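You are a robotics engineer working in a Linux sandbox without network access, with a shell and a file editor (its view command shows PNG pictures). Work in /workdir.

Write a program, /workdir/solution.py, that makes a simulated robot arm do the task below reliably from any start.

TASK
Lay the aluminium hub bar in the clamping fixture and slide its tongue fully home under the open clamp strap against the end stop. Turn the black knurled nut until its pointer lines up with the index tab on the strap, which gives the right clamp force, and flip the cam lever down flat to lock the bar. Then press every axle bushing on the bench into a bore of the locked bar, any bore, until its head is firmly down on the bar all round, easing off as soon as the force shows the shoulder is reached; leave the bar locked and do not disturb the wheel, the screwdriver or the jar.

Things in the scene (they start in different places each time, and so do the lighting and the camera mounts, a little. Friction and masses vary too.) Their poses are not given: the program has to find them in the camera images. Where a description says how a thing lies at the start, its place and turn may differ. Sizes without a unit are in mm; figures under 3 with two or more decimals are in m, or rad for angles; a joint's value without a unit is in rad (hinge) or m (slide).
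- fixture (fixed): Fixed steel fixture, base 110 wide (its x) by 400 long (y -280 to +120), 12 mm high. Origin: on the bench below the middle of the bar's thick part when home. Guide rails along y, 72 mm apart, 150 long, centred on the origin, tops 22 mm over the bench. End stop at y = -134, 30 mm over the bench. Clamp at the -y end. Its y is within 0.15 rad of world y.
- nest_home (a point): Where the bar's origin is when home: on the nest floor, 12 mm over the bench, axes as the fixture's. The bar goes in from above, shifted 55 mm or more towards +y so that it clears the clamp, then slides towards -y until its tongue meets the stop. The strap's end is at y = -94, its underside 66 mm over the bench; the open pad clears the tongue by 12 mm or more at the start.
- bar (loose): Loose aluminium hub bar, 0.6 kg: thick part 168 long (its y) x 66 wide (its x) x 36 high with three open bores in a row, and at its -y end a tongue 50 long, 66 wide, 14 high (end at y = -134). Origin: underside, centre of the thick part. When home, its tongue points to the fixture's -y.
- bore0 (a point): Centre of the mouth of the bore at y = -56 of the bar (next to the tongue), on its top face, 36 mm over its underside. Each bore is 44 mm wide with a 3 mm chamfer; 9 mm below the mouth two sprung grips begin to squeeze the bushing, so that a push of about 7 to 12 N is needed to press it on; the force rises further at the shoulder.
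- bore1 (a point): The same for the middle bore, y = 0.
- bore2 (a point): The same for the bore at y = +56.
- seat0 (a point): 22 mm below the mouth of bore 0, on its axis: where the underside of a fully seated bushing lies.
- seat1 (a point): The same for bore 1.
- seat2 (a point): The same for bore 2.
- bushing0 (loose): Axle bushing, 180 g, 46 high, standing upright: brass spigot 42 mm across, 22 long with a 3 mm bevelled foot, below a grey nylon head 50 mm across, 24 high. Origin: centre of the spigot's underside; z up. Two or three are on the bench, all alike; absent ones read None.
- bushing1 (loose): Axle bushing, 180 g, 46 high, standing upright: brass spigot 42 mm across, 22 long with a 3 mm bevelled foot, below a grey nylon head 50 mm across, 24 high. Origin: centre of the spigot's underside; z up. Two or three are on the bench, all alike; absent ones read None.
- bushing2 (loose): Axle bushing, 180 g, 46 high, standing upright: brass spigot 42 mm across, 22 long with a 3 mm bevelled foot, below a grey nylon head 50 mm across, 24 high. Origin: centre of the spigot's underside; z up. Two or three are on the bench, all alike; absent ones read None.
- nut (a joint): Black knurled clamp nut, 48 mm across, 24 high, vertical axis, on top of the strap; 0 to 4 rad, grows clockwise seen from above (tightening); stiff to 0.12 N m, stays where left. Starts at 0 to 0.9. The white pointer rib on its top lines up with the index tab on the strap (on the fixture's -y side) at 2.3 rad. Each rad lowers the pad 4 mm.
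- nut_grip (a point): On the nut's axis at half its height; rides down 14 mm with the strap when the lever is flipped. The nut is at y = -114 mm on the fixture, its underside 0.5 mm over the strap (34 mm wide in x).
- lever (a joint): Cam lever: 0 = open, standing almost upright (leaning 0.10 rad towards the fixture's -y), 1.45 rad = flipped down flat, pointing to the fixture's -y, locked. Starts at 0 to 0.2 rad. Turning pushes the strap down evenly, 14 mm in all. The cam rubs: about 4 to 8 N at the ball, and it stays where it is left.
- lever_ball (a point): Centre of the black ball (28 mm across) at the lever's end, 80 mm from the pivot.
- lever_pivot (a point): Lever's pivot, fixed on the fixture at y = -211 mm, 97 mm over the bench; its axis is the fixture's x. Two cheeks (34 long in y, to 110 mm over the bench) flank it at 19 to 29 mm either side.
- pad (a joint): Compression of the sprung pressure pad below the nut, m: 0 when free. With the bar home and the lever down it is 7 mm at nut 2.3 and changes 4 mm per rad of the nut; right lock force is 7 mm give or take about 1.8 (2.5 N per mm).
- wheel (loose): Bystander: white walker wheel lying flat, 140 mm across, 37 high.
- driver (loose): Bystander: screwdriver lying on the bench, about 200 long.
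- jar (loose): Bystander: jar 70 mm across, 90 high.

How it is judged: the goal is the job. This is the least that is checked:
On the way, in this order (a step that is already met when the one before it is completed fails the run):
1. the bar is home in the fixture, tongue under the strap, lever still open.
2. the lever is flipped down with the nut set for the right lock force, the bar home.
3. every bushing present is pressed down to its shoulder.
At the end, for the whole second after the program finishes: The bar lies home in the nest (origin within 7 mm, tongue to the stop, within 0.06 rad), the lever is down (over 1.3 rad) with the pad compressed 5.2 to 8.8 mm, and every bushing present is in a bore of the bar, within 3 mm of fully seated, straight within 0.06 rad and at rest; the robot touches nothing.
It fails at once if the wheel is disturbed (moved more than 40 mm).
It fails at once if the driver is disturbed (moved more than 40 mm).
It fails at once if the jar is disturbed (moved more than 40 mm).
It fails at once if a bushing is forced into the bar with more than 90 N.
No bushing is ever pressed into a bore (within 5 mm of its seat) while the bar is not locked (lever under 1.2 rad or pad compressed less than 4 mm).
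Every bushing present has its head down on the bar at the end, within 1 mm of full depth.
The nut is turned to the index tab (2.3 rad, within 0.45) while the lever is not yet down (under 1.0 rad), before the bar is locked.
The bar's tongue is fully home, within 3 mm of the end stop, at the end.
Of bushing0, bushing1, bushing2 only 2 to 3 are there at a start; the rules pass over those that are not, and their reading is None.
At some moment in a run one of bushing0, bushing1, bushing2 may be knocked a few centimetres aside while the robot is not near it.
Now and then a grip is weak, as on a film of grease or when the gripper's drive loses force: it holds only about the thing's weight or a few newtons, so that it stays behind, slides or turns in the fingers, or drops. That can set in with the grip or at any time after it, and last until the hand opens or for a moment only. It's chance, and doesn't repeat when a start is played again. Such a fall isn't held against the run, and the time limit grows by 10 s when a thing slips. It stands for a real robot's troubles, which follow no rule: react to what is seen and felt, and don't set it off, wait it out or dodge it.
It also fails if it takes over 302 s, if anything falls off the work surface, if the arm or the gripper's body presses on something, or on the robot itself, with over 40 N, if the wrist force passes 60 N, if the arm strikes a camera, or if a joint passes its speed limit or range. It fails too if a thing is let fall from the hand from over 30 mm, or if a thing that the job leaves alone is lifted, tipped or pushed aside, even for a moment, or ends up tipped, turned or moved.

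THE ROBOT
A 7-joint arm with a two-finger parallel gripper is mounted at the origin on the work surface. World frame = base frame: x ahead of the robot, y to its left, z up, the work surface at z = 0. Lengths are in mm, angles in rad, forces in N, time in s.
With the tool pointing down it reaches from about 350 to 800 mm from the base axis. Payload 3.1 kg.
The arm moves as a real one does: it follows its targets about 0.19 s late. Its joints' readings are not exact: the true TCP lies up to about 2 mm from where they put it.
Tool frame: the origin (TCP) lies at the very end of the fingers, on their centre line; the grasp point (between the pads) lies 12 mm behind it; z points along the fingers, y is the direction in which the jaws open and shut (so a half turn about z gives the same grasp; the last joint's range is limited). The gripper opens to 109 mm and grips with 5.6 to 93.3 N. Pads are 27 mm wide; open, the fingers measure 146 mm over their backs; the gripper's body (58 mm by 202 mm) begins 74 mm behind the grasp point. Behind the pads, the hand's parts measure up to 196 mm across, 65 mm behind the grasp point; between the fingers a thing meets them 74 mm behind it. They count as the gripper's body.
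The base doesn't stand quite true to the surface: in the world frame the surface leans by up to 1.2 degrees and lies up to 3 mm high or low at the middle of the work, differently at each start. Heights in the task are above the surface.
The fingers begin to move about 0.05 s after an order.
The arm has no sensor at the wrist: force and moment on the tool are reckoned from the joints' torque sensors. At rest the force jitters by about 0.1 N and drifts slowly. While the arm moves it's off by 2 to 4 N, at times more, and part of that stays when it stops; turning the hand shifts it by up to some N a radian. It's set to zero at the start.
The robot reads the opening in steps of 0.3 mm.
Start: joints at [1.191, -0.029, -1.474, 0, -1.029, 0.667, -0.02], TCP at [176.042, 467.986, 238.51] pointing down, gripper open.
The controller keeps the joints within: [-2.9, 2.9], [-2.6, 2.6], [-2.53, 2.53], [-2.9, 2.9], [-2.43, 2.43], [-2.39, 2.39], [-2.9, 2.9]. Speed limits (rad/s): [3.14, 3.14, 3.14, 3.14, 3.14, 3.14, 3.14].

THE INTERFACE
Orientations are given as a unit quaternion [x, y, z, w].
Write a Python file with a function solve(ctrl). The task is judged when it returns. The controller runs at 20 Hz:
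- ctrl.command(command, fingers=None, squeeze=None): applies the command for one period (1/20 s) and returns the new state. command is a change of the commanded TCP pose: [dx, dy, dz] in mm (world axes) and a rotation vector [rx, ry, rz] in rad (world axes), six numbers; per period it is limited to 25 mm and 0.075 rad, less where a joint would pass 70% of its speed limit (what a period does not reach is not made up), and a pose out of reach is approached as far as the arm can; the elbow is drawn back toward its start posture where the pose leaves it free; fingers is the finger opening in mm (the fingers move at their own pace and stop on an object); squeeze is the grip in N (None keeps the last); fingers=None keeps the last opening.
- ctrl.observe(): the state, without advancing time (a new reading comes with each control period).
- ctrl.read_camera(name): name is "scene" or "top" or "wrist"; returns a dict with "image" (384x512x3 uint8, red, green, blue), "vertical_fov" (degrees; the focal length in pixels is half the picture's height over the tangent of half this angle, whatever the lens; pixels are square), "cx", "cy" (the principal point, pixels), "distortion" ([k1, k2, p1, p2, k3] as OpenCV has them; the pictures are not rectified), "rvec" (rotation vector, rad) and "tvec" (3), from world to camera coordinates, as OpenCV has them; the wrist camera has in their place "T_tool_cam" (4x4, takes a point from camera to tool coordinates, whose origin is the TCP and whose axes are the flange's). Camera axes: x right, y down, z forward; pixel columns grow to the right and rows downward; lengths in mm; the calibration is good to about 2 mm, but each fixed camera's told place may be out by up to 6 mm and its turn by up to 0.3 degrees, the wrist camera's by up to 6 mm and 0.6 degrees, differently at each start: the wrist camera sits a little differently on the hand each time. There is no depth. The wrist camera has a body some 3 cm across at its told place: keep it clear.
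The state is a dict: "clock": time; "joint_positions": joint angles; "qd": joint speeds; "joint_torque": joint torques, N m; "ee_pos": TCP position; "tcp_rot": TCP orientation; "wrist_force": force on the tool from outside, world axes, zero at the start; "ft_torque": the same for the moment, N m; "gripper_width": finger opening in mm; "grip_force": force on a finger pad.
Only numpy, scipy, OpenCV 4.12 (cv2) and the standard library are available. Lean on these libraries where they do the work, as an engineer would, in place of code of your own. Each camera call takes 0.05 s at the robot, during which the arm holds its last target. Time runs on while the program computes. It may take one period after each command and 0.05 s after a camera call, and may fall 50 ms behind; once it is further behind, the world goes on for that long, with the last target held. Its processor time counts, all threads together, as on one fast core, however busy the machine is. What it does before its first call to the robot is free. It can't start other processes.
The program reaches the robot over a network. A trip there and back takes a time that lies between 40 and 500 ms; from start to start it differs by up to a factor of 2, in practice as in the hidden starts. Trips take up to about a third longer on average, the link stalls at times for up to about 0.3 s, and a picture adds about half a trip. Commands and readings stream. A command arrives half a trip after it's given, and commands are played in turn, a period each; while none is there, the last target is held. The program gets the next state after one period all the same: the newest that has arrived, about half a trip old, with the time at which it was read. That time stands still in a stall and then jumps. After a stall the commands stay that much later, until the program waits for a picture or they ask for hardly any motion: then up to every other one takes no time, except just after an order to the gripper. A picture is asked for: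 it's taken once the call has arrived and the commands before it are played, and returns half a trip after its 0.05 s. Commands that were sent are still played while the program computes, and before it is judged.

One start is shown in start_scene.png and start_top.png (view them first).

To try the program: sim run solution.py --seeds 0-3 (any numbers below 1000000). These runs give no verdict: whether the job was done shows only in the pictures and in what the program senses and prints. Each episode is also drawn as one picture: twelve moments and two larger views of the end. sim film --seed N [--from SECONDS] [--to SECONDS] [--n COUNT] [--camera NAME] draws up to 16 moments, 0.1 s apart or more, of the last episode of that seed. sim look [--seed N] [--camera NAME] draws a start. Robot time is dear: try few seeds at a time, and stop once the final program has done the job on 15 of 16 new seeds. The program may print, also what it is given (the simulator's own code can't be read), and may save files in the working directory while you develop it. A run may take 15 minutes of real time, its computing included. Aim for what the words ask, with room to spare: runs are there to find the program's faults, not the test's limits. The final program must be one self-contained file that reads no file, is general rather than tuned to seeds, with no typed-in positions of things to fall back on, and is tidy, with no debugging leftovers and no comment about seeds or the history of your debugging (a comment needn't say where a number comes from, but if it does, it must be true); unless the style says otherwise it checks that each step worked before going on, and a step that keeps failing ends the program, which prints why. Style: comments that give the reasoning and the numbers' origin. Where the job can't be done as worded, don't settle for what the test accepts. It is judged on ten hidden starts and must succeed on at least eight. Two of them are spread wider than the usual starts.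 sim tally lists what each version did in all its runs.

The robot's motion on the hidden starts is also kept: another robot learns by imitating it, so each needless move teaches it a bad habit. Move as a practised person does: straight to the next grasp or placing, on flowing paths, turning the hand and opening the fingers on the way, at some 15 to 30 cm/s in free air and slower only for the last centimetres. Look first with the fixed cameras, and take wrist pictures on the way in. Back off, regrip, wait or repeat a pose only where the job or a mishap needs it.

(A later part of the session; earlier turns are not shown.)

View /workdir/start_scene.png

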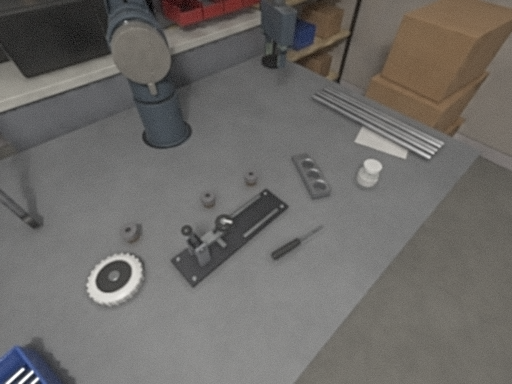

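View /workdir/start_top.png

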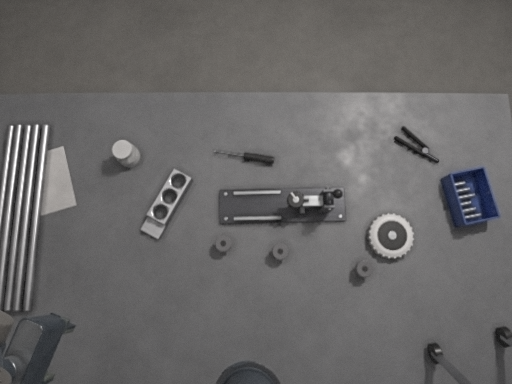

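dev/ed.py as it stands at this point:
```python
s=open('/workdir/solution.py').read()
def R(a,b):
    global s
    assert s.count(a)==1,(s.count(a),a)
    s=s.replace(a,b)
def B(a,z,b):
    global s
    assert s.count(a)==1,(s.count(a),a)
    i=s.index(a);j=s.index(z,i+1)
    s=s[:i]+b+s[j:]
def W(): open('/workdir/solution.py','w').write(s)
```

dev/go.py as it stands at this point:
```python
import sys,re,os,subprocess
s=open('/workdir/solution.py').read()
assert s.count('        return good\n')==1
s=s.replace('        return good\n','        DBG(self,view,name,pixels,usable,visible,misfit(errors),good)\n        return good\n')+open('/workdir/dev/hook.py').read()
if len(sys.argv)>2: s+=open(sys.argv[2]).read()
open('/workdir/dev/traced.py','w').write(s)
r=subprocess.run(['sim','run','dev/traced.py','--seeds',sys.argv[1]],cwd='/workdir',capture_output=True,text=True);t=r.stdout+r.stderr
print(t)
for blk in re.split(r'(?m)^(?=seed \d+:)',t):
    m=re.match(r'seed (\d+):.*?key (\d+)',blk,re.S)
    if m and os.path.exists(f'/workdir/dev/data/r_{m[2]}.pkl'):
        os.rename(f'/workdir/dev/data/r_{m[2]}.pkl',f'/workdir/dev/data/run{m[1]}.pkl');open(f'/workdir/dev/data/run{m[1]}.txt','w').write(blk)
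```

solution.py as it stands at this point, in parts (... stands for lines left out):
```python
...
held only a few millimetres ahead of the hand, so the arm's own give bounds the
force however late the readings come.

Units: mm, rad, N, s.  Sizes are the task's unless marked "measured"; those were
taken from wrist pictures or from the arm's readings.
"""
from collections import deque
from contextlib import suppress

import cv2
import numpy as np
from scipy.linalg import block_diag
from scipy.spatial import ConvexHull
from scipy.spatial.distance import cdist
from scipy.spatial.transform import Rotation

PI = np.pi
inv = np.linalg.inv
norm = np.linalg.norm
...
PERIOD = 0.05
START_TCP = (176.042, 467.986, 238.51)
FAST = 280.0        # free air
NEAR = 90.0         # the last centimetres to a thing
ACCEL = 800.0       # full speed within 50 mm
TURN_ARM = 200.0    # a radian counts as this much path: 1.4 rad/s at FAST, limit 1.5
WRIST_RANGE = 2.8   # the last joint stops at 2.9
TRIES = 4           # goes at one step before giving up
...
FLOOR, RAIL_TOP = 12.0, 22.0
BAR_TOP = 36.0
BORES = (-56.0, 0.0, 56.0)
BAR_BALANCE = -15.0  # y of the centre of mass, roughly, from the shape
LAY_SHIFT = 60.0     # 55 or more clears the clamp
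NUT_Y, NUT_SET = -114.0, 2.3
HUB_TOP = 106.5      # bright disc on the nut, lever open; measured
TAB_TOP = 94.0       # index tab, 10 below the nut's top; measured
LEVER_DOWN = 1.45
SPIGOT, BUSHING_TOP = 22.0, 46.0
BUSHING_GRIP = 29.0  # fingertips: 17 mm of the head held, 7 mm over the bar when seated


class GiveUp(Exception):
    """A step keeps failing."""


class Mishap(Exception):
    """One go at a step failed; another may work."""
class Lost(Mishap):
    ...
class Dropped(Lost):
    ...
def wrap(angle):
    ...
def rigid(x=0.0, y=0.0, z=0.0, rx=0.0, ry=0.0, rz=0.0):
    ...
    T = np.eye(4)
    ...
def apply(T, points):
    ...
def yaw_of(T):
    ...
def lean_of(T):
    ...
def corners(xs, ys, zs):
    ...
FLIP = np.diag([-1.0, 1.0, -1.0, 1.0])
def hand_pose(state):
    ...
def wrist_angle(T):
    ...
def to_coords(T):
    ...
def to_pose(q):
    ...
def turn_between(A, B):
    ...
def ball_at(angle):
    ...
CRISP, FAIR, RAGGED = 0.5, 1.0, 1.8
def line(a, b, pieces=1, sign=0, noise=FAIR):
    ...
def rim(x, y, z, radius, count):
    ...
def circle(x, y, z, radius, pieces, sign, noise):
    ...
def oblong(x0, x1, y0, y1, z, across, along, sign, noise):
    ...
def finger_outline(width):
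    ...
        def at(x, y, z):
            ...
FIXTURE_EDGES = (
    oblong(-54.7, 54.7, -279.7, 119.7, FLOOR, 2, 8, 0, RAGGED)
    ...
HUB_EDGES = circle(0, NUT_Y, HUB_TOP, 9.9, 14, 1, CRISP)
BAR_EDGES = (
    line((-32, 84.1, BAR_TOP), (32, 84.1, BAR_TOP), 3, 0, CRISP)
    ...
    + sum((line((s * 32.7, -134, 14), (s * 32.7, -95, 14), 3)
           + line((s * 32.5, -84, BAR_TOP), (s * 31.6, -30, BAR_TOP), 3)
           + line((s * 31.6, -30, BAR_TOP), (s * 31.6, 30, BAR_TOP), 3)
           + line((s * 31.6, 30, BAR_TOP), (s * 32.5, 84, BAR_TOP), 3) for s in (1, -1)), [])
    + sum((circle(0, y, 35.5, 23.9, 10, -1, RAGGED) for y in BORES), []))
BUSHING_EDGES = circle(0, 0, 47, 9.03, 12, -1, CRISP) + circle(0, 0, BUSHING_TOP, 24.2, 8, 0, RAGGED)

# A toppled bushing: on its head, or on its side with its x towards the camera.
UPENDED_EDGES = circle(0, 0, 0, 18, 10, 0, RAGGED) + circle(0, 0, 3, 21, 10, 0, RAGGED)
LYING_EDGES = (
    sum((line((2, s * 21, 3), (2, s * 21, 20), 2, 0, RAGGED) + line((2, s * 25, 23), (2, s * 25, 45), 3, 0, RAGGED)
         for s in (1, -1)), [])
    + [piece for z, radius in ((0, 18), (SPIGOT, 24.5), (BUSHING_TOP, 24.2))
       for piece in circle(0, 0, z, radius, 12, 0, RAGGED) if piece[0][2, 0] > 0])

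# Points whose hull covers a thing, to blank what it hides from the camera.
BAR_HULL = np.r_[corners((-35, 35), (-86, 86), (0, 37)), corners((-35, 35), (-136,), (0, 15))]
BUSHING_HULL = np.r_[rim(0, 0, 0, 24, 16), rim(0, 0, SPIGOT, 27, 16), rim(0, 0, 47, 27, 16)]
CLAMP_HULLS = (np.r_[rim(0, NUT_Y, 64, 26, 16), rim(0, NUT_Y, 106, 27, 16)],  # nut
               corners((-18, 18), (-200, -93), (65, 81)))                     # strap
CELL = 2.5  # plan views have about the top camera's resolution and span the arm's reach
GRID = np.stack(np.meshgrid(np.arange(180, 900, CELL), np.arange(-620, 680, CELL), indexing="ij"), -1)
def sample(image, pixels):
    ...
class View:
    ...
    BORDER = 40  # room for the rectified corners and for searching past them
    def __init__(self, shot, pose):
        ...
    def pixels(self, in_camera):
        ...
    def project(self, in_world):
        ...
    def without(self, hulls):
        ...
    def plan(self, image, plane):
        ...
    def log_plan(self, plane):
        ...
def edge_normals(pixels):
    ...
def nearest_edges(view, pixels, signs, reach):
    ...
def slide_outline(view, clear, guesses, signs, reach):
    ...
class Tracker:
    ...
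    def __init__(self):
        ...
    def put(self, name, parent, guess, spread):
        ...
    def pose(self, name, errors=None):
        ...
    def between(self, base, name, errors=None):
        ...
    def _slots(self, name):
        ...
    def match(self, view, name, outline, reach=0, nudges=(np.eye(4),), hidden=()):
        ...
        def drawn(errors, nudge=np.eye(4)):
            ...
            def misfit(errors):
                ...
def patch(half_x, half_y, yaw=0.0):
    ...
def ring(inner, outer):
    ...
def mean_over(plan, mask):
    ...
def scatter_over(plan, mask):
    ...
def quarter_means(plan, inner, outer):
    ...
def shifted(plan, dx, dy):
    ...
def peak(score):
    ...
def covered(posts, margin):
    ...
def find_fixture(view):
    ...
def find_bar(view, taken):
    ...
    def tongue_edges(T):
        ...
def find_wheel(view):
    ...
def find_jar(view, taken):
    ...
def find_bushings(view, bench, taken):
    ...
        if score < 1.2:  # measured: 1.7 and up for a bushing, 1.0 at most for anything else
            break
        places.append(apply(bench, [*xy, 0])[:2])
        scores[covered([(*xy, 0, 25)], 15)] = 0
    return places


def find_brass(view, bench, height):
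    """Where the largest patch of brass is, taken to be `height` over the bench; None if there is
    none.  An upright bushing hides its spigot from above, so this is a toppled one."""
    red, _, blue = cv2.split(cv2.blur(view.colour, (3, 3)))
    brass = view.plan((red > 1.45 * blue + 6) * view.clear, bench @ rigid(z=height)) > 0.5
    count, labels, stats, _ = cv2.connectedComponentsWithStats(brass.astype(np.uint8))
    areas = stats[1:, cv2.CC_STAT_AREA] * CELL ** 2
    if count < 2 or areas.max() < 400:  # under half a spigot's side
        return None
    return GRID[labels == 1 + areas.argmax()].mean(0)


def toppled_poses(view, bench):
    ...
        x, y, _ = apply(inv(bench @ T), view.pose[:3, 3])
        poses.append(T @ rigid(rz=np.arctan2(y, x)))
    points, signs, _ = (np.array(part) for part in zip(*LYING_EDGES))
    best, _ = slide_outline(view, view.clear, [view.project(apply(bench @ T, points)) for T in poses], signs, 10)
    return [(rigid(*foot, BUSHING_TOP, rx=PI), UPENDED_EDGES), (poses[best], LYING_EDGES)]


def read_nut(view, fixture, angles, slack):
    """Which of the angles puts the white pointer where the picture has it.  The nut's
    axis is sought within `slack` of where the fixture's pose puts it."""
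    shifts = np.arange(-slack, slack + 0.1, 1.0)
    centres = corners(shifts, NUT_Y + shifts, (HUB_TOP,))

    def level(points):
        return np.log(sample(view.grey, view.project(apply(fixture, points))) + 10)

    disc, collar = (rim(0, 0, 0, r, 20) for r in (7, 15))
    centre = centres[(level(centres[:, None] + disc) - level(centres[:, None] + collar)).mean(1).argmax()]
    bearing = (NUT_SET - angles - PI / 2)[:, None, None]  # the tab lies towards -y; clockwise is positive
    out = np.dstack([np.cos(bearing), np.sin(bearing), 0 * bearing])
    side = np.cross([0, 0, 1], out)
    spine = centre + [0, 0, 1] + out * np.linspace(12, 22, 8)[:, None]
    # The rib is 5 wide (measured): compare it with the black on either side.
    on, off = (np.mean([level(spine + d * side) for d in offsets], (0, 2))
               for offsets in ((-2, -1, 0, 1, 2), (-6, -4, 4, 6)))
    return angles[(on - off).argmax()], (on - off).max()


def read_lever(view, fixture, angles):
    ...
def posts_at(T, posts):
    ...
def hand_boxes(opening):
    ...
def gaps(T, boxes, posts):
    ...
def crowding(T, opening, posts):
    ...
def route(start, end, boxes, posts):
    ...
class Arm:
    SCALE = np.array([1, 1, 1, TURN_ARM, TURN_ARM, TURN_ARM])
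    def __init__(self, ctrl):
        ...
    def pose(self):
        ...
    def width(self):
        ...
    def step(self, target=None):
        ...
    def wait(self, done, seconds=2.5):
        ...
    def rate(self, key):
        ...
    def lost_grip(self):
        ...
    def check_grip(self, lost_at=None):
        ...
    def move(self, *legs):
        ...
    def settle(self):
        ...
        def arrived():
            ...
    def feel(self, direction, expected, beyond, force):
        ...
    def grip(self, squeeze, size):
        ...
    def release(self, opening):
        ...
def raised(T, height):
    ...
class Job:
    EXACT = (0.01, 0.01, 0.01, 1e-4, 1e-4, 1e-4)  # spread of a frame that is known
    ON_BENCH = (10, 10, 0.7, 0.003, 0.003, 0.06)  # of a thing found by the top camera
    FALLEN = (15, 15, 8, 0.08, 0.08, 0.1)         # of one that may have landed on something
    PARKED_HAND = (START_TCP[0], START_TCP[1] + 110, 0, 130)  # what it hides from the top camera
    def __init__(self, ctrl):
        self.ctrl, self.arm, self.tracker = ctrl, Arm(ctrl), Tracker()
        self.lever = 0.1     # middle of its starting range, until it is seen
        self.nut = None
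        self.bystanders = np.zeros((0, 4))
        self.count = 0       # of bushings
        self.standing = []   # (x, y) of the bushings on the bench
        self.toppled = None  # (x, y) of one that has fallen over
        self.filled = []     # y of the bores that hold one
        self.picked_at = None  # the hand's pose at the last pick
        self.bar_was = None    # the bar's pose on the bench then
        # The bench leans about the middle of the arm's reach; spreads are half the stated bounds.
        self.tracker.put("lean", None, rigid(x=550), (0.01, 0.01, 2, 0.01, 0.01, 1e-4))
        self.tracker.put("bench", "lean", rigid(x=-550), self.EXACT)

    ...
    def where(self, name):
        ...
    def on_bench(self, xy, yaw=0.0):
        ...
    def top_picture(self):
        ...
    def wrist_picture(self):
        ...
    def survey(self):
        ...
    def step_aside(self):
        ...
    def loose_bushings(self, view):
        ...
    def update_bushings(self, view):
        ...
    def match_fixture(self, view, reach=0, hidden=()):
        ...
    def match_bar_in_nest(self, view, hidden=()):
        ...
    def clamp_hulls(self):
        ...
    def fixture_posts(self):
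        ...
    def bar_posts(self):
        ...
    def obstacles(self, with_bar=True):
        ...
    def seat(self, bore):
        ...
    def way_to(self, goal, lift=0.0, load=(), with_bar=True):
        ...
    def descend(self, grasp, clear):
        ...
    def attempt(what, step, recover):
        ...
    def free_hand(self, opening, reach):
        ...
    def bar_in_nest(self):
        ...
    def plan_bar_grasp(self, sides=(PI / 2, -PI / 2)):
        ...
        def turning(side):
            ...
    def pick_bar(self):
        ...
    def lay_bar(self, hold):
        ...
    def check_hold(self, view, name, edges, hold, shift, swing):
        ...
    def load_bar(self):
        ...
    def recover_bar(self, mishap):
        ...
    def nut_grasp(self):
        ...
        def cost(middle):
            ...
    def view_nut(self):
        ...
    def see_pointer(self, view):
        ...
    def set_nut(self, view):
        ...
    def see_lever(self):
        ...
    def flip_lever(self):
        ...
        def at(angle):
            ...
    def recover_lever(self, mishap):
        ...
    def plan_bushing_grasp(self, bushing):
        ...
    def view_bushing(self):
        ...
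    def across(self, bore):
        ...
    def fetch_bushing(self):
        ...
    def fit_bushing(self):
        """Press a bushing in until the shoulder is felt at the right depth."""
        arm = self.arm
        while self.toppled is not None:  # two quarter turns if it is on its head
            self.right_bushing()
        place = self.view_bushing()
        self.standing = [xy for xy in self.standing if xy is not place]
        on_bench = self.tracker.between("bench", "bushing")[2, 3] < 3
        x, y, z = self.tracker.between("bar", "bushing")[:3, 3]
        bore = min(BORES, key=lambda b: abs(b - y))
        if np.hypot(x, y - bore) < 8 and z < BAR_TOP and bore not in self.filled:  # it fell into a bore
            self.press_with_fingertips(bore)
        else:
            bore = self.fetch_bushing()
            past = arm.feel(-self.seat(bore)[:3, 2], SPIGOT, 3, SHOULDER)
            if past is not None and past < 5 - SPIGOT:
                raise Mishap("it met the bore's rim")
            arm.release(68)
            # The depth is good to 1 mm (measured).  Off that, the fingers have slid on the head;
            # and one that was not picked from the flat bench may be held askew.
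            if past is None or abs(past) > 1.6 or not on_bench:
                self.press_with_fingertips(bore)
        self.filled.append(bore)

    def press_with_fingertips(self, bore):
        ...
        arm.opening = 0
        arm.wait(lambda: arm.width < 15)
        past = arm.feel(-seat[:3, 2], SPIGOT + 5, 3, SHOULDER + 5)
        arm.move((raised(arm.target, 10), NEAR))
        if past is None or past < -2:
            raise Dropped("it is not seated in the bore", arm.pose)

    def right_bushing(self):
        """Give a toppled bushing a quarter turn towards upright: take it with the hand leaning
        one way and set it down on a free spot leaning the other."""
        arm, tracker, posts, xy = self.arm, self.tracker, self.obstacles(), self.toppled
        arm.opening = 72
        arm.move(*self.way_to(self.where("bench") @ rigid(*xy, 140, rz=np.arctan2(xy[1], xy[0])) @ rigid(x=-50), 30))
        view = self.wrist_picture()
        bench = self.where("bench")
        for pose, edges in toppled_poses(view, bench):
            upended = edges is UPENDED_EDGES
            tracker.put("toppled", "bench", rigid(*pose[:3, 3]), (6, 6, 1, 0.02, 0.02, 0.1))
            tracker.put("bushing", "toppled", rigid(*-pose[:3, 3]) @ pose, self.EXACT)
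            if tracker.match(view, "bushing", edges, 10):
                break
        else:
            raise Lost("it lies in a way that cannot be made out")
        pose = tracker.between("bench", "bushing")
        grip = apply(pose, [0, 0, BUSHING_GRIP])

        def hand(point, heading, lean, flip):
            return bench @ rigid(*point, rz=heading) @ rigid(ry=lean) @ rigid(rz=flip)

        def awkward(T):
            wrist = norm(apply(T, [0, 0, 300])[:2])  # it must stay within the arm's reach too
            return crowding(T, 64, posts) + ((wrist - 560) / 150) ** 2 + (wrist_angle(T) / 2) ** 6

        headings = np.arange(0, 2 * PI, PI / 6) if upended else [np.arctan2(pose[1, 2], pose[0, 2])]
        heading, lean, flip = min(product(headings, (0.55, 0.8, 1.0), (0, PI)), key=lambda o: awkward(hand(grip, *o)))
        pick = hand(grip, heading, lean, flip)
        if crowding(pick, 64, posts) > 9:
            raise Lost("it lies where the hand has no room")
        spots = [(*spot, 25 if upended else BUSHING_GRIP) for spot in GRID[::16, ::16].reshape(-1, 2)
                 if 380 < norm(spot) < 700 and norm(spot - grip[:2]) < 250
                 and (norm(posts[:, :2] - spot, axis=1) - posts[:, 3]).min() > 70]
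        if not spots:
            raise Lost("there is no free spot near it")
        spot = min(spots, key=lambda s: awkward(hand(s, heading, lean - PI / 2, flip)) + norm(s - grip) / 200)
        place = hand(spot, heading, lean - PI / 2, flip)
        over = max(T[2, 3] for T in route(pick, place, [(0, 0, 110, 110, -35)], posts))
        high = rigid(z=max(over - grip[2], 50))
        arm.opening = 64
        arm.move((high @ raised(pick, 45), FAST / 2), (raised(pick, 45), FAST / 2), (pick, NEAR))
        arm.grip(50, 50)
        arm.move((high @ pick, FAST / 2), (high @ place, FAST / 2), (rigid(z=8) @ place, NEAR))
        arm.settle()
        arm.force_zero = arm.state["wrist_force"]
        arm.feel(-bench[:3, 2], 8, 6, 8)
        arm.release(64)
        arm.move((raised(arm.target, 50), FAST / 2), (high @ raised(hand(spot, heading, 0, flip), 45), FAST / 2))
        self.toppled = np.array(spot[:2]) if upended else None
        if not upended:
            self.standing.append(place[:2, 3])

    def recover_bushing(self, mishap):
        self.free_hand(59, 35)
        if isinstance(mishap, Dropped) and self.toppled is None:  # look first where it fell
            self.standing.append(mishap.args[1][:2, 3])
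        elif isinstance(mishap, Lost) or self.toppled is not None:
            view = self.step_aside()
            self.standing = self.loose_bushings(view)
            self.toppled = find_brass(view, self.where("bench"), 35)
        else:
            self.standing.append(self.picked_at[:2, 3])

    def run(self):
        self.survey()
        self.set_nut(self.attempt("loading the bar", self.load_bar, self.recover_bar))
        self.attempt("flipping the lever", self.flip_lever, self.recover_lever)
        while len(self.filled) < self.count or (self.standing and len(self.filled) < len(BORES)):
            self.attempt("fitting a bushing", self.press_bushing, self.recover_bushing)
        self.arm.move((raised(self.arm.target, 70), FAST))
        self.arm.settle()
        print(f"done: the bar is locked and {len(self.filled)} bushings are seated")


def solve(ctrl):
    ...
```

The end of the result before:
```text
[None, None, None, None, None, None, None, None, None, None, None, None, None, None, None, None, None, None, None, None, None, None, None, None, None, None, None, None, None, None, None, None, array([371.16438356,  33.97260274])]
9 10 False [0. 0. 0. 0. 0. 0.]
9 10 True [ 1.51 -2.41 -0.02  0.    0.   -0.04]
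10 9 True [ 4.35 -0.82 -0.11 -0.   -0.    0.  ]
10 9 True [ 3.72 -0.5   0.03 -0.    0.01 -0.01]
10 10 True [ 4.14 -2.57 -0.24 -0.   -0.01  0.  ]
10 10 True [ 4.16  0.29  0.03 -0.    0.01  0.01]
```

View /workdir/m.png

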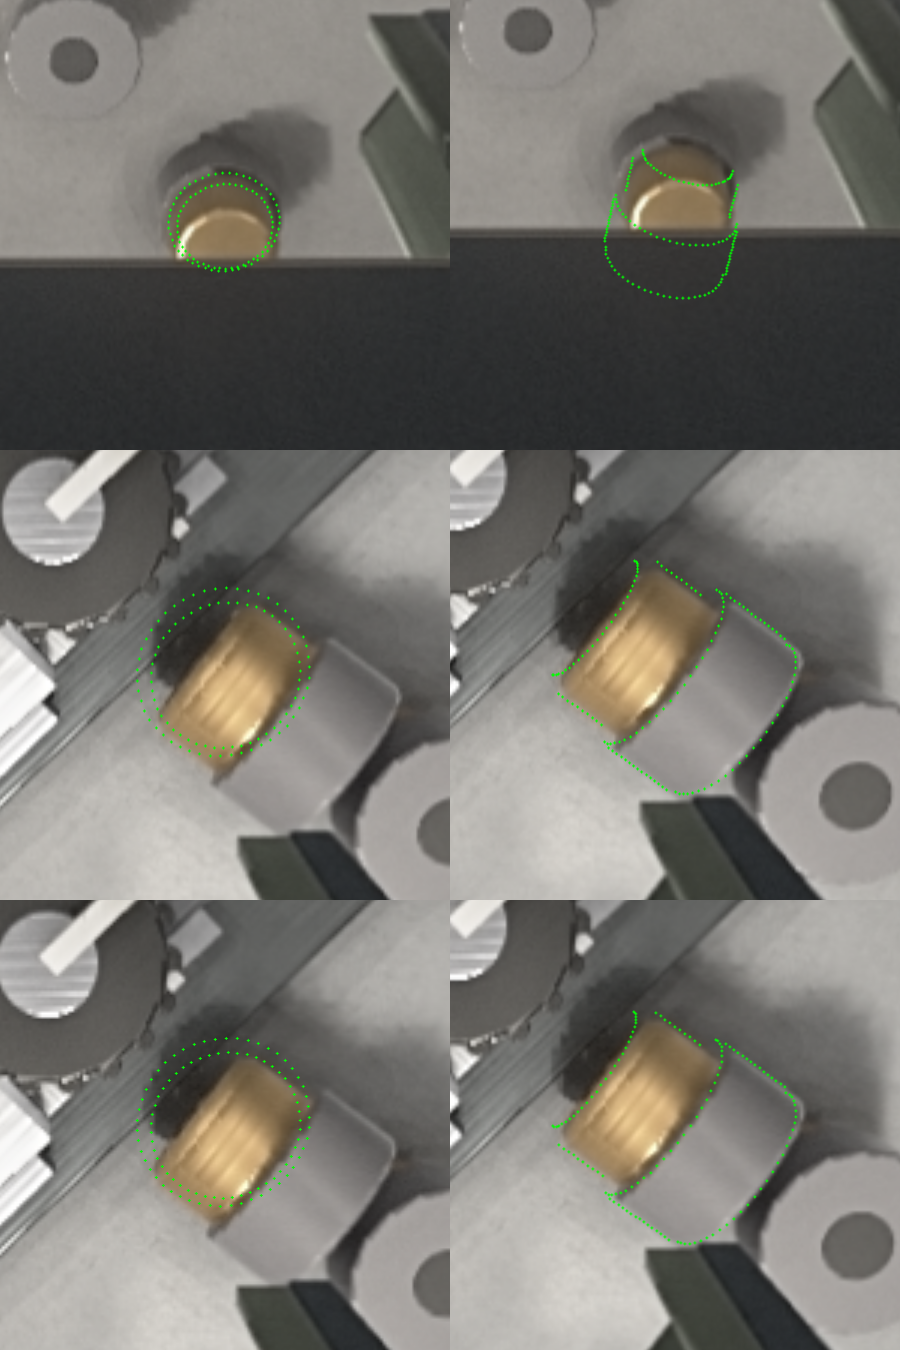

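```bash
cd /workdir/dev; python3 - <<'E'
from ed import *
B('# A toppled bushing: on its head','LYING_EDGES = (','# A bushing on its side, with its x towards the camera.\n')
B('def find_brass(','def read_nut(','''def find_brass(view, bench):
    """Middle, in the bench's frame, and least width of the largest patch of brass; None if there
    is none.  From above an upright bushing hides its spigot, so this is a toppled one."""
    red, _, blue = cv2.split(cv2.blur(view.colour, (3, 3)))
    brass = view.plan((red > 1.4 * blue + 6) * view.clear, bench @ rigid(z=40)) > 0.5
    patches = cv2.findContours(brass.astype(np.uint8), cv2.RETR_EXTERNAL, cv2.CHAIN_APPROX_NONE)[0]
    patches = [p for p in patches if cv2.contourArea(p) * CELL ** 2 > 400]  # half a spigot's side
    if not patches:
        return None
    (col, row), sides, _ = cv2.minAreaRect(max(patches, key=cv2.contourArea))
    return GRID[0, 0] + CELL * np.array([row, col]), CELL * (min(sides) + 1)


def lying_heading(view, bench, spigot):
    """Direction from the spigot, at (x, y), to the head of a bushing on its side."""
    headings, guesses = np.arange(0, 2 * PI, 0.08), []
    points, signs, _ = (np.array(part) for part in zip(*LYING_EDGES))
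    for heading in headings:
        T = bench @ rigid(*spigot, 25, rz=heading) @ rigid(x=-SPIGOT / 2, ry=PI / 2)
        x, y, _ = apply(inv(T), view.pose[:3, 3])
        guesses.append(view.project(apply(T @ rigid(rz=np.arctan2(y, x)), points)))
    return headings[slide_outline(view, view.clear, guesses, signs, 8)[0]]


''')
B('    def right_bushing(self):','        def hand(point','''    def right_bushing(self):
        """Give a toppled bushing a quarter turn towards upright: take it with the hand leaning
        one way and set it down on a free spot leaning the other."""
        arm, posts, (xy, _) = self.arm, self.obstacles(), self.toppled
        arm.opening = 64
        overhead = rigid(*xy, 140, rz=np.arctan2(xy[1], xy[0]) + PI / 2) @ rigid(x=-75)  # the camera, that is
        arm.move(*self.way_to(self.where("bench") @ overhead, 30))
        view = self.wrist_picture()
        bench = self.where("bench")
        brass = find_brass(view, bench)
        if brass is None:
            raise Lost("it has rolled away")
        xy, upended = brass[0], brass[1] > 34  # the spigot shows 42 wide end on, 22 from the side
        if upended:
            headings, grip = np.arange(0, 2 * PI, PI / 6), np.r_[xy, BUSHING_TOP - BUSHING_GRIP]
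        else:
            headings = [lying_heading(view, bench, xy)]
            grip = apply(rigid(*xy, 25, rz=headings[0]), [BUSHING_GRIP - SPIGOT / 2, 0, 0])

''')
R('''        arm.opening = 64
        arm.move((high @''','''        arm.move((high @''')
R('while self.toppled is not None:  #','while self.toppled and not self.standing:  #')
R('Dropped) and self.toppled is None:','Dropped) and not self.toppled:')
R('Lost) or self.toppled is not None:','Lost) or self.toppled:')
R('find_brass(view, self.where("bench"), 35)','find_brass(view, self.where("bench"))')
R('# (x, y) of one that has fallen over','# the brass of one that has fallen over')
R('self.press_bushing,','self.fit_bushing,')
R('from contextlib import suppress\n','from contextlib import suppress\nfrom itertools import product\n')
R('''over the bar when seated
''','''over the bar when seated
SHOULDER = 20.0      # N: the sprung grips take up to 12, and the reading may be 4 off
''')
W()
E
sed -i '/^TRIES/d' inj_drop.py; cd ..; python3 dev/go.py 9-11 dev/inj_drop.py | grep -v "match .* ok\|match strap\|match fixture\|read_\|match bar"
```

```text
seed 9: ran (115.15 s, 2.02 s of it while the program computed)
  peaks (forces smoothed over 0.04 s; joint_speed as a share of its limit): {'wrist_N': 33.56, 'joint_speed': 0.46}
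  printed:
      4.8 grip (65.7, 60.0)
      8.2 check_hold [0.43 0.07 0.79 0.25 0.37 1.69]
      11.1 feel (0.95, 'dur 1.8', 'dF', array([-1.98,  0.72, 12.83]))
      12.9 feel (-1.78, 'dur 1.0', 'dF', array([-1.35, 10.62, -0.8 ]))
      16.7 grip (47.3, 35.0)
      22.5 grip (26.9, 25.0)
      25.1 feel (0.56, 'dur 1.5', 'dF', array([-1.51,  0.45,  9.09]))
      30.1 grip (49.5, 27.6)
    fitting a bushing: it slipped out of the fingers
    fitting a bushing: it is not where it was expected
      44.7 grip (49.5, 26.0)
      46.8 check_hold [-0.05  0.14  0.3  -0.21  0.71  0.  ]
      50.1 feel (None, 'dur 3.0', 'dF', array([0.66, 0.05, 8.37]))
    a bushing may not be fully down; pressing on its head
      54.6 feel (-2.42, 'dur 2.5', 'dF', array([-5.3 , -0.77, 27.98]))
    fitting a bushing: it is not seated in the bore
      64.0 grip (49.5, 27.3)
      66.2 check_hold [-0.25  0.11  0.28 -0.14  0.14  0.  ]
      69.2 feel (-0.08, 'dur 2.6', 'dF', array([-3.63, -0.7 , 21.68]))
    a bushing may not be fully down; pressing on its head
      76.5 feel (-2.34, 'dur 2.5', 'dF', array([-4.16, -0.94, 29.81]))
    fitting a bushing: it is not seated in the bore
    a bushing may not be fully down; pressing on its head
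      88.7 feel (-2.32, 'dur 2.5', 'dF', array([-6.16, -1.24, 27.92]))
    fitting a bushing: it is not seated in the bore
    a bushing may not be fully down; pressing on its head
      100.9 feel (-2.33, 'dur 2.5', 'dF', array([-8.28, -0.55, 29.27]))
    fitting a bushing: it is not seated in the bore
    a bushing may not be fully down; pressing on its head
      113.4 feel (-2.33, 'dur 2.6', 'dF', array([-5.22, -1.23, 31.22]))
    giving up: fitting a bushing failed 4 times; last: it is not seated in the bore
      mount [-2.26  1.32  2.36 -4.39 -0.44 -0.54] lean [-1.97 -6.47 14.13]
    key 180023
seed 10: ran (72.57 s, 1.38 s of it while the program computed)
  peaks (forces smoothed over 0.04 s; joint_speed as a share of its limit): {'wrist_N': 35.42, 'joint_speed': 0.47}
  printed:
      5.4 grip (65.7, 60.0)
      8.7 check_hold [-0.05 -0.   -0.02  1.4   1.1   0.92]
      11.8 feel (1.37, 'dur 2.0', 'dF', array([-2.12,  1.46, 11.62]))
      13.5 feel (-2.01, 'dur 0.9', 'dF', array([-1.2 , 11.19, -0.29]))
      17.7 grip (47.3, 35.0)
      23.5 grip (26.9, 25.0)
      26.2 feel (0.66, 'dur 1.6', 'dF', array([-0.23,  0.39,  6.73]))
      31.3 grip (49.2, 50.0)
    fitting a bushing: it slipped out of the fingers
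      37.8 grip (49.2, 50.0)
      40.4 check_hold [ 0.17  0.12 -0.18 -0.09  0.29  0.  ]
      43.3 feel (-0.73, 'dur 2.5', 'dF', array([-2.34, -0.86, 22.8 ]))
      48.7 grip (49.2, 50.0)
    fitting a bushing: it slipped out of the fingers
    a bushing may not be fully down; pressing on its head
      57.6 feel (-2.14, 'dur 2.5', 'dF', array([-8.87,  0.  , 31.95]))
    fitting a bushing: it is not seated in the bore
    a bushing may not be fully down; pressing on its head
      64.1 feel (-2.16, 'dur 2.5', 'dF', array([-6.38, -0.71, 29.59]))
    fitting a bushing: it is not seated in the bore
    a bushing may not be fully down; pressing on its head
      70.8 feel (-2.14, 'dur 2.5', 'dF', array([-4.46, -1.05, 29.02]))
    giving up: fitting a bushing failed 4 times; last: it is not seated in the bore
      mount [ 3.09 -0.24 -3.33 -0.03  5.87  3.06] lean [ 0.93  7.11 14.65]
    key 364423
seed 11: ran (93.36 s, 1.68 s of it while the program computed)
  peaks (forces smoothed over 0.04 s; joint_speed as a share of its limit): {'wrist_N': 33.03, 'joint_speed': 0.61}
  printed:
      5.0 grip (65.7, 60.0)
      7.6 check_hold [-0.21  0.1  -0.57 -0.02  0.39  0.17]
      10.6 feel (1.09, 'dur 1.8', 'dF', array([-2.62,  0.11, 13.08]))
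      12.3 feel (-0.76, 'dur 0.9', 'dF', array([ 0.81,  7.97, -3.94]))
      15.8 grip (47.3, 35.0)
      21.4 grip (26.9, 27.8)
      24.0 feel (0.66, 'dur 1.5', 'dF', array([-1.41,  2.64,  9.24]))
      28.4 grip (49.2, 50.0)
    fitting a bushing: it slipped out of the fingers
    fitting a bushing: it is not where it was expected
      42.5 grip (49.2, 50.0)
      44.6 check_hold [ 0.24  0.07 -0.4  -0.    0.32 -0.  ]
      47.3 feel (-1.0, 'dur 2.2', 'dF', array([-4.64, -1.69, 25.61]))
      52.4 grip (49.5, 26.6)
    fitting a bushing: it slipped out of the fingers
      64.3 grip (49.2, 49.8)
      66.0 #18 match bushing BAD 6/12/12 [0. 0. 0.] [0. 0. 0.]
    the bushing has slipped in the fingers; allowing for it
      66.1 check_hold [-0.18 -0.65  6.91  1.03 -2.13  0.  ]
      68.0 feel (-14.09, 'dur 1.4', 'dF', array([-7.19, -4.21, 31.68]))
    a bushing may not be fully down; pressing on its head
      72.7 feel (-1.18, 'dur 2.6', 'dF', array([-6.95, -0.31, 28.22]))
      79.8 grip (48.9, 49.9)
      89.0 feel (-4.39, 'dur 1.2', 'dF', array([ 3.11, -1.2 , 16.78]))
    Traceback (most recent call last):
      File "/workdir/dev/traced.py", line 1357, in solve
        try: _solve(REC)
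             ~~~~~~^^^^^
      File "/workdir/dev/traced.py", line 1321, in solve
        Job(ctrl).run()
        ~~~~~~~~~~~~~^^
      File "/workdir/dev/traced.py", line 1312, in run
        self.attempt("fitting a bushing", self.fit_bushing, self.recover_bushing)
        ~~~~~~~~~~~~^^^^^^^^^^^^^^^^^^^^^^^^^^^^^^^^^^^^^^^^^^^^^^^^^^^^^^^^^^^^^
      File "/workdir/dev/traced.py", line 904, in attempt
        return step()
      File "/workdir/dev/traced.py", line 1209, in fit_bushing
        while self.toppled and not self.standing:  # two quarter turns if it is on its head
              ^^^^^^^^^^^^
    ValueError: The truth value of an array with more than one element is ambiguous. Use a.any() or a.all()
    
      mount [-0.94 -1.78 -3.19 -0.2  -5.68 -3.73] lean [-3.61 -5.51 -6.61]
    key 314659
seed 9 drawn, picture: /workdir/pics/film_54_9.png
seed 10 drawn, picture: /workdir/pics/film_54_10.png
seed 11 drawn, picture: /workdir/pics/film_54_11.png
3 run
```

```bash
cd /workdir/dev; python3 - <<'E'
from ed import *
R('''TRIES = 4 ''','''TIP = 1.7           # the fingertips touch this far below where the pictures put them; measured
TRIES = 4 ''')
R('rigid(0, NUT_Y, TAB_TOP + 2)','rigid(0, NUT_Y, TAB_TOP + TIP + 1.5)')
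R('pass 2 mm over the index tab','pass 1.5 mm over the index tab')
R('BUSHING_TOP + SPIGOT + 5)','BUSHING_TOP + TIP + SPIGOT + 5)')
R('''        # Fingertips 16 over the underside pass 6 over the rails; at 22 the hand passes 9 over the jar.''','''        # At 17 over the underside the fingers clear the rails; at 23 the hand's body clears the jar well.''')
R('for z in (16, 22)','for z in (17, 23)')
R('''            self.toppled = find_brass(view, self.where("bench"))
''','''            brass = find_brass(view, self.where("bench"))
            self.toppled = brass and tuple(brass[0])
''')
R('np.array(spot[:2]) if upended','spot[:2] if upended')
R('arm, posts, (xy, _) =','arm, posts, xy =')
R('# the brass of one that has','# (x, y) of one that has')
W()
E
cd ..; python3 dev/go.py 9-11 dev/inj_drop.py | grep -v "match .* ok\|match strap\|match fixture\|read_\|match bar\|check_hold\|grip (\(65\|47\|26\)"
```

```text
seed 9: ran (98.87 s, 1.57 s of it while the program computed)
  peaks (forces smoothed over 0.04 s; joint_speed as a share of its limit): {'wrist_N': 30.06, 'joint_speed': 0.47}
  printed:
      10.5 feel (-3.5, 'dur 1.3', 'dF', array([-4.3 , -0.16, 23.27]))
      12.1 feel (-2.54, 'dur 0.8', 'dF', array([-3.62,  9.38, -2.84]))
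      24.3 feel (0.55, 'dur 1.6', 'dF', array([-1.49,  0.07,  8.93]))
      29.4 grip (49.2, 50.0)
    fitting a bushing: it slipped out of the fingers
    fitting a bushing: it is not where it was expected
      44.0 grip (49.5, 26.1)
      49.1 feel (-0.47, 'dur 2.5', 'dF', array([-4.14, -1.78, 21.15]))
      54.0 grip (49.5, 27.6)
    fitting a bushing: it slipped out of the fingers
    a bushing may not be fully down; pressing on its head
      69.0 feel (-0.6, 'dur 2.9', 'dF', array([-7.07, -1.38, 26.38]))
      78.6 grip (48.9, 50.1)
      85.0 feel (-2.47, 'dur 1.4', 'dF', array([-6.25,  0.3 , 19.04]))
    fitting a bushing: it has rolled away
    fitting a bushing: no other is seen standing on the bench
    fitting a bushing: no other is seen standing on the bench
    giving up: fitting a bushing failed 4 times; last: no other is seen standing on the bench
      mount [-2.39  1.48  2.12 -3.64 -0.1  -1.1 ] lean [-1.92 -7.08 13.95]
    key 180023
seed 10: ran (71.85 s, 1.64 s of it while the program computed)
  peaks (forces smoothed over 0.04 s; joint_speed as a share of its limit): {'wrist_N': 31.66, 'joint_speed': 0.46}
  printed:
      11.6 feel (1.39, 'dur 2.0', 'dF', array([-1.91,  0.84, 12.99]))
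      13.3 feel (-1.73, 'dur 0.9', 'dF', array([-0.37, 10.38, -2.67]))
      26.1 feel (0.67, 'dur 1.9', 'dF', array([-1.19,  0.63,  8.18]))
      31.1 grip (49.2, 50.0)
    fitting a bushing: it slipped out of the fingers
      37.6 grip (49.5, 50.0)
      40.2 #10 match bushing BAD 5/8/14 [0. 0. 0.] [0. 0. 0.]
      40.2 #10 match bushing BAD 5/8/11 [0. 0. 0.] [0. 0. 0.]
    fitting a bushing: it has turned in the fingers
      46.1 feel (-1.75, 'dur 3.7', 'dF', array([-8.64,  1.13, 26.18]))
      49.0 #11 match bushing BAD 8/19/20 [0. 0. 0.] [0. 0. 0.]
      52.8 grip (49.2, 50.0)
      55.4 #13 match bushing BAD 4/8/14 [0. 0. 0.] [0. 0. 0.]
      55.5 #13 match bushing BAD 3/8/14 [0. 0. 0.] [0. 0. 0.]
    fitting a bushing: it has turned in the fingers
      61.6 feel (-0.12, 'dur 4.0', 'dF', array([-5.6 , -0.82, 20.87]))
      64.1 #14 match bushing BAD 9/19/20 [0. 0. 0.] [0. 0. 0.]
      67.7 grip (49.5, 29.6)
      70.4 #16 match bushing BAD 3/7/14 [0. 0. 0.] [0. 0. 0.]
      70.4 #16 match bushing BAD 4/8/14 [0. 0. 0.] [0. 0. 0.]
    giving up: fitting a bushing failed 4 times; last: it has turned in the fingers
      mount [ 3.15 -0.1  -3.38  0.96  5.71  3.72] lean [ 0.73  7.52 13.69]
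    key 364423
seed 11: ran (98.22 s, 1.93 s of it while the program computed)
  peaks (forces smoothed over 0.04 s; joint_speed as a share of its limit): {'wrist_N': 33.45, 'joint_speed': 0.64}
  printed:
    the bar has slipped in the fingers; allowing for it
      11.0 feel (2.0, 'dur 2.1', 'dF', array([-1.99, -0.42, 11.79]))
      13.0 feel (-0.08, 'dur 1.2', 'dF', array([-0.86,  9.04, -6.27]))
      25.0 feel (0.92, 'dur 1.6', 'dF', array([-1.81, -0.2 ,  6.26]))
      29.3 grip (49.5, 27.0)
    fitting a bushing: it slipped out of the fingers
    fitting a bushing: it is not where it was expected
      43.2 grip (49.2, 50.0)
      47.9 feel (-1.12, 'dur 2.2', 'dF', array([-4.31,  0.14, 23.31]))
      52.8 grip (49.5, 26.8)
    fitting a bushing: it slipped out of the fingers
      64.8 grip (49.2, 50.0)
      68.6 feel (-9.98, 'dur 1.7', 'dF', array([-7.66, -3.65, 31.78]))
    a bushing may not be fully down; pressing on its head
      73.5 feel (0.2, 'dur 2.9', 'dF', array([-5.06, -1.97, 26.42]))
      80.7 grip (48.7, 50.2)
      89.5 feel (-6.44, 'dur 0.9', 'dF', array([ 2.85, -0.28, 16.05]))
    Traceback (most recent call last):
      File "/workdir/dev/traced.py", line 1359, in solve
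        try: _solve(REC)
             ~~~~~~^^^^^
      File "/workdir/dev/traced.py", line 1323, in solve
        Job(ctrl).run()
        ~~~~~~~~~~~~~^^
      File "/workdir/dev/traced.py", line 1314, in run
        self.attempt("fitting a bushing", self.fit_bushing, self.recover_bushing)
        ~~~~~~~~~~~~^^^^^^^^^^^^^^^^^^^^^^^^^^^^^^^^^^^^^^^^^^^^^^^^^^^^^^^^^^^^^
      File "/workdir/dev/traced.py", line 905, in attempt
        return step()
      File "/workdir/dev/traced.py", line 1211, in fit_bushing
        self.right_bushing()
        ~~~~~~~~~~~~~~~~~~^^
      File "/workdir/dev/traced.py", line 1271, in right_bushing
        headings = np.arange(0, 2 * PI, PI / 6) if upended else [np.arctan2(pose[1, 2], pose[0, 2])]
                                                                            ^^^^
    NameError: name 'pose' is not defined. Did you mean: 'posts'?
    
      mount [-0.96 -1.75 -2.91  0.18 -5.55 -3.94] lean [-3.85 -5.4  -7.02]
    key 314659
seed 9 drawn, picture: /workdir/pics/film_57_9.png
seed 10 drawn, picture: /workdir/pics/film_57_10.png
seed 11 drawn, picture: /workdir/pics/film_57_11.png
3 run
```

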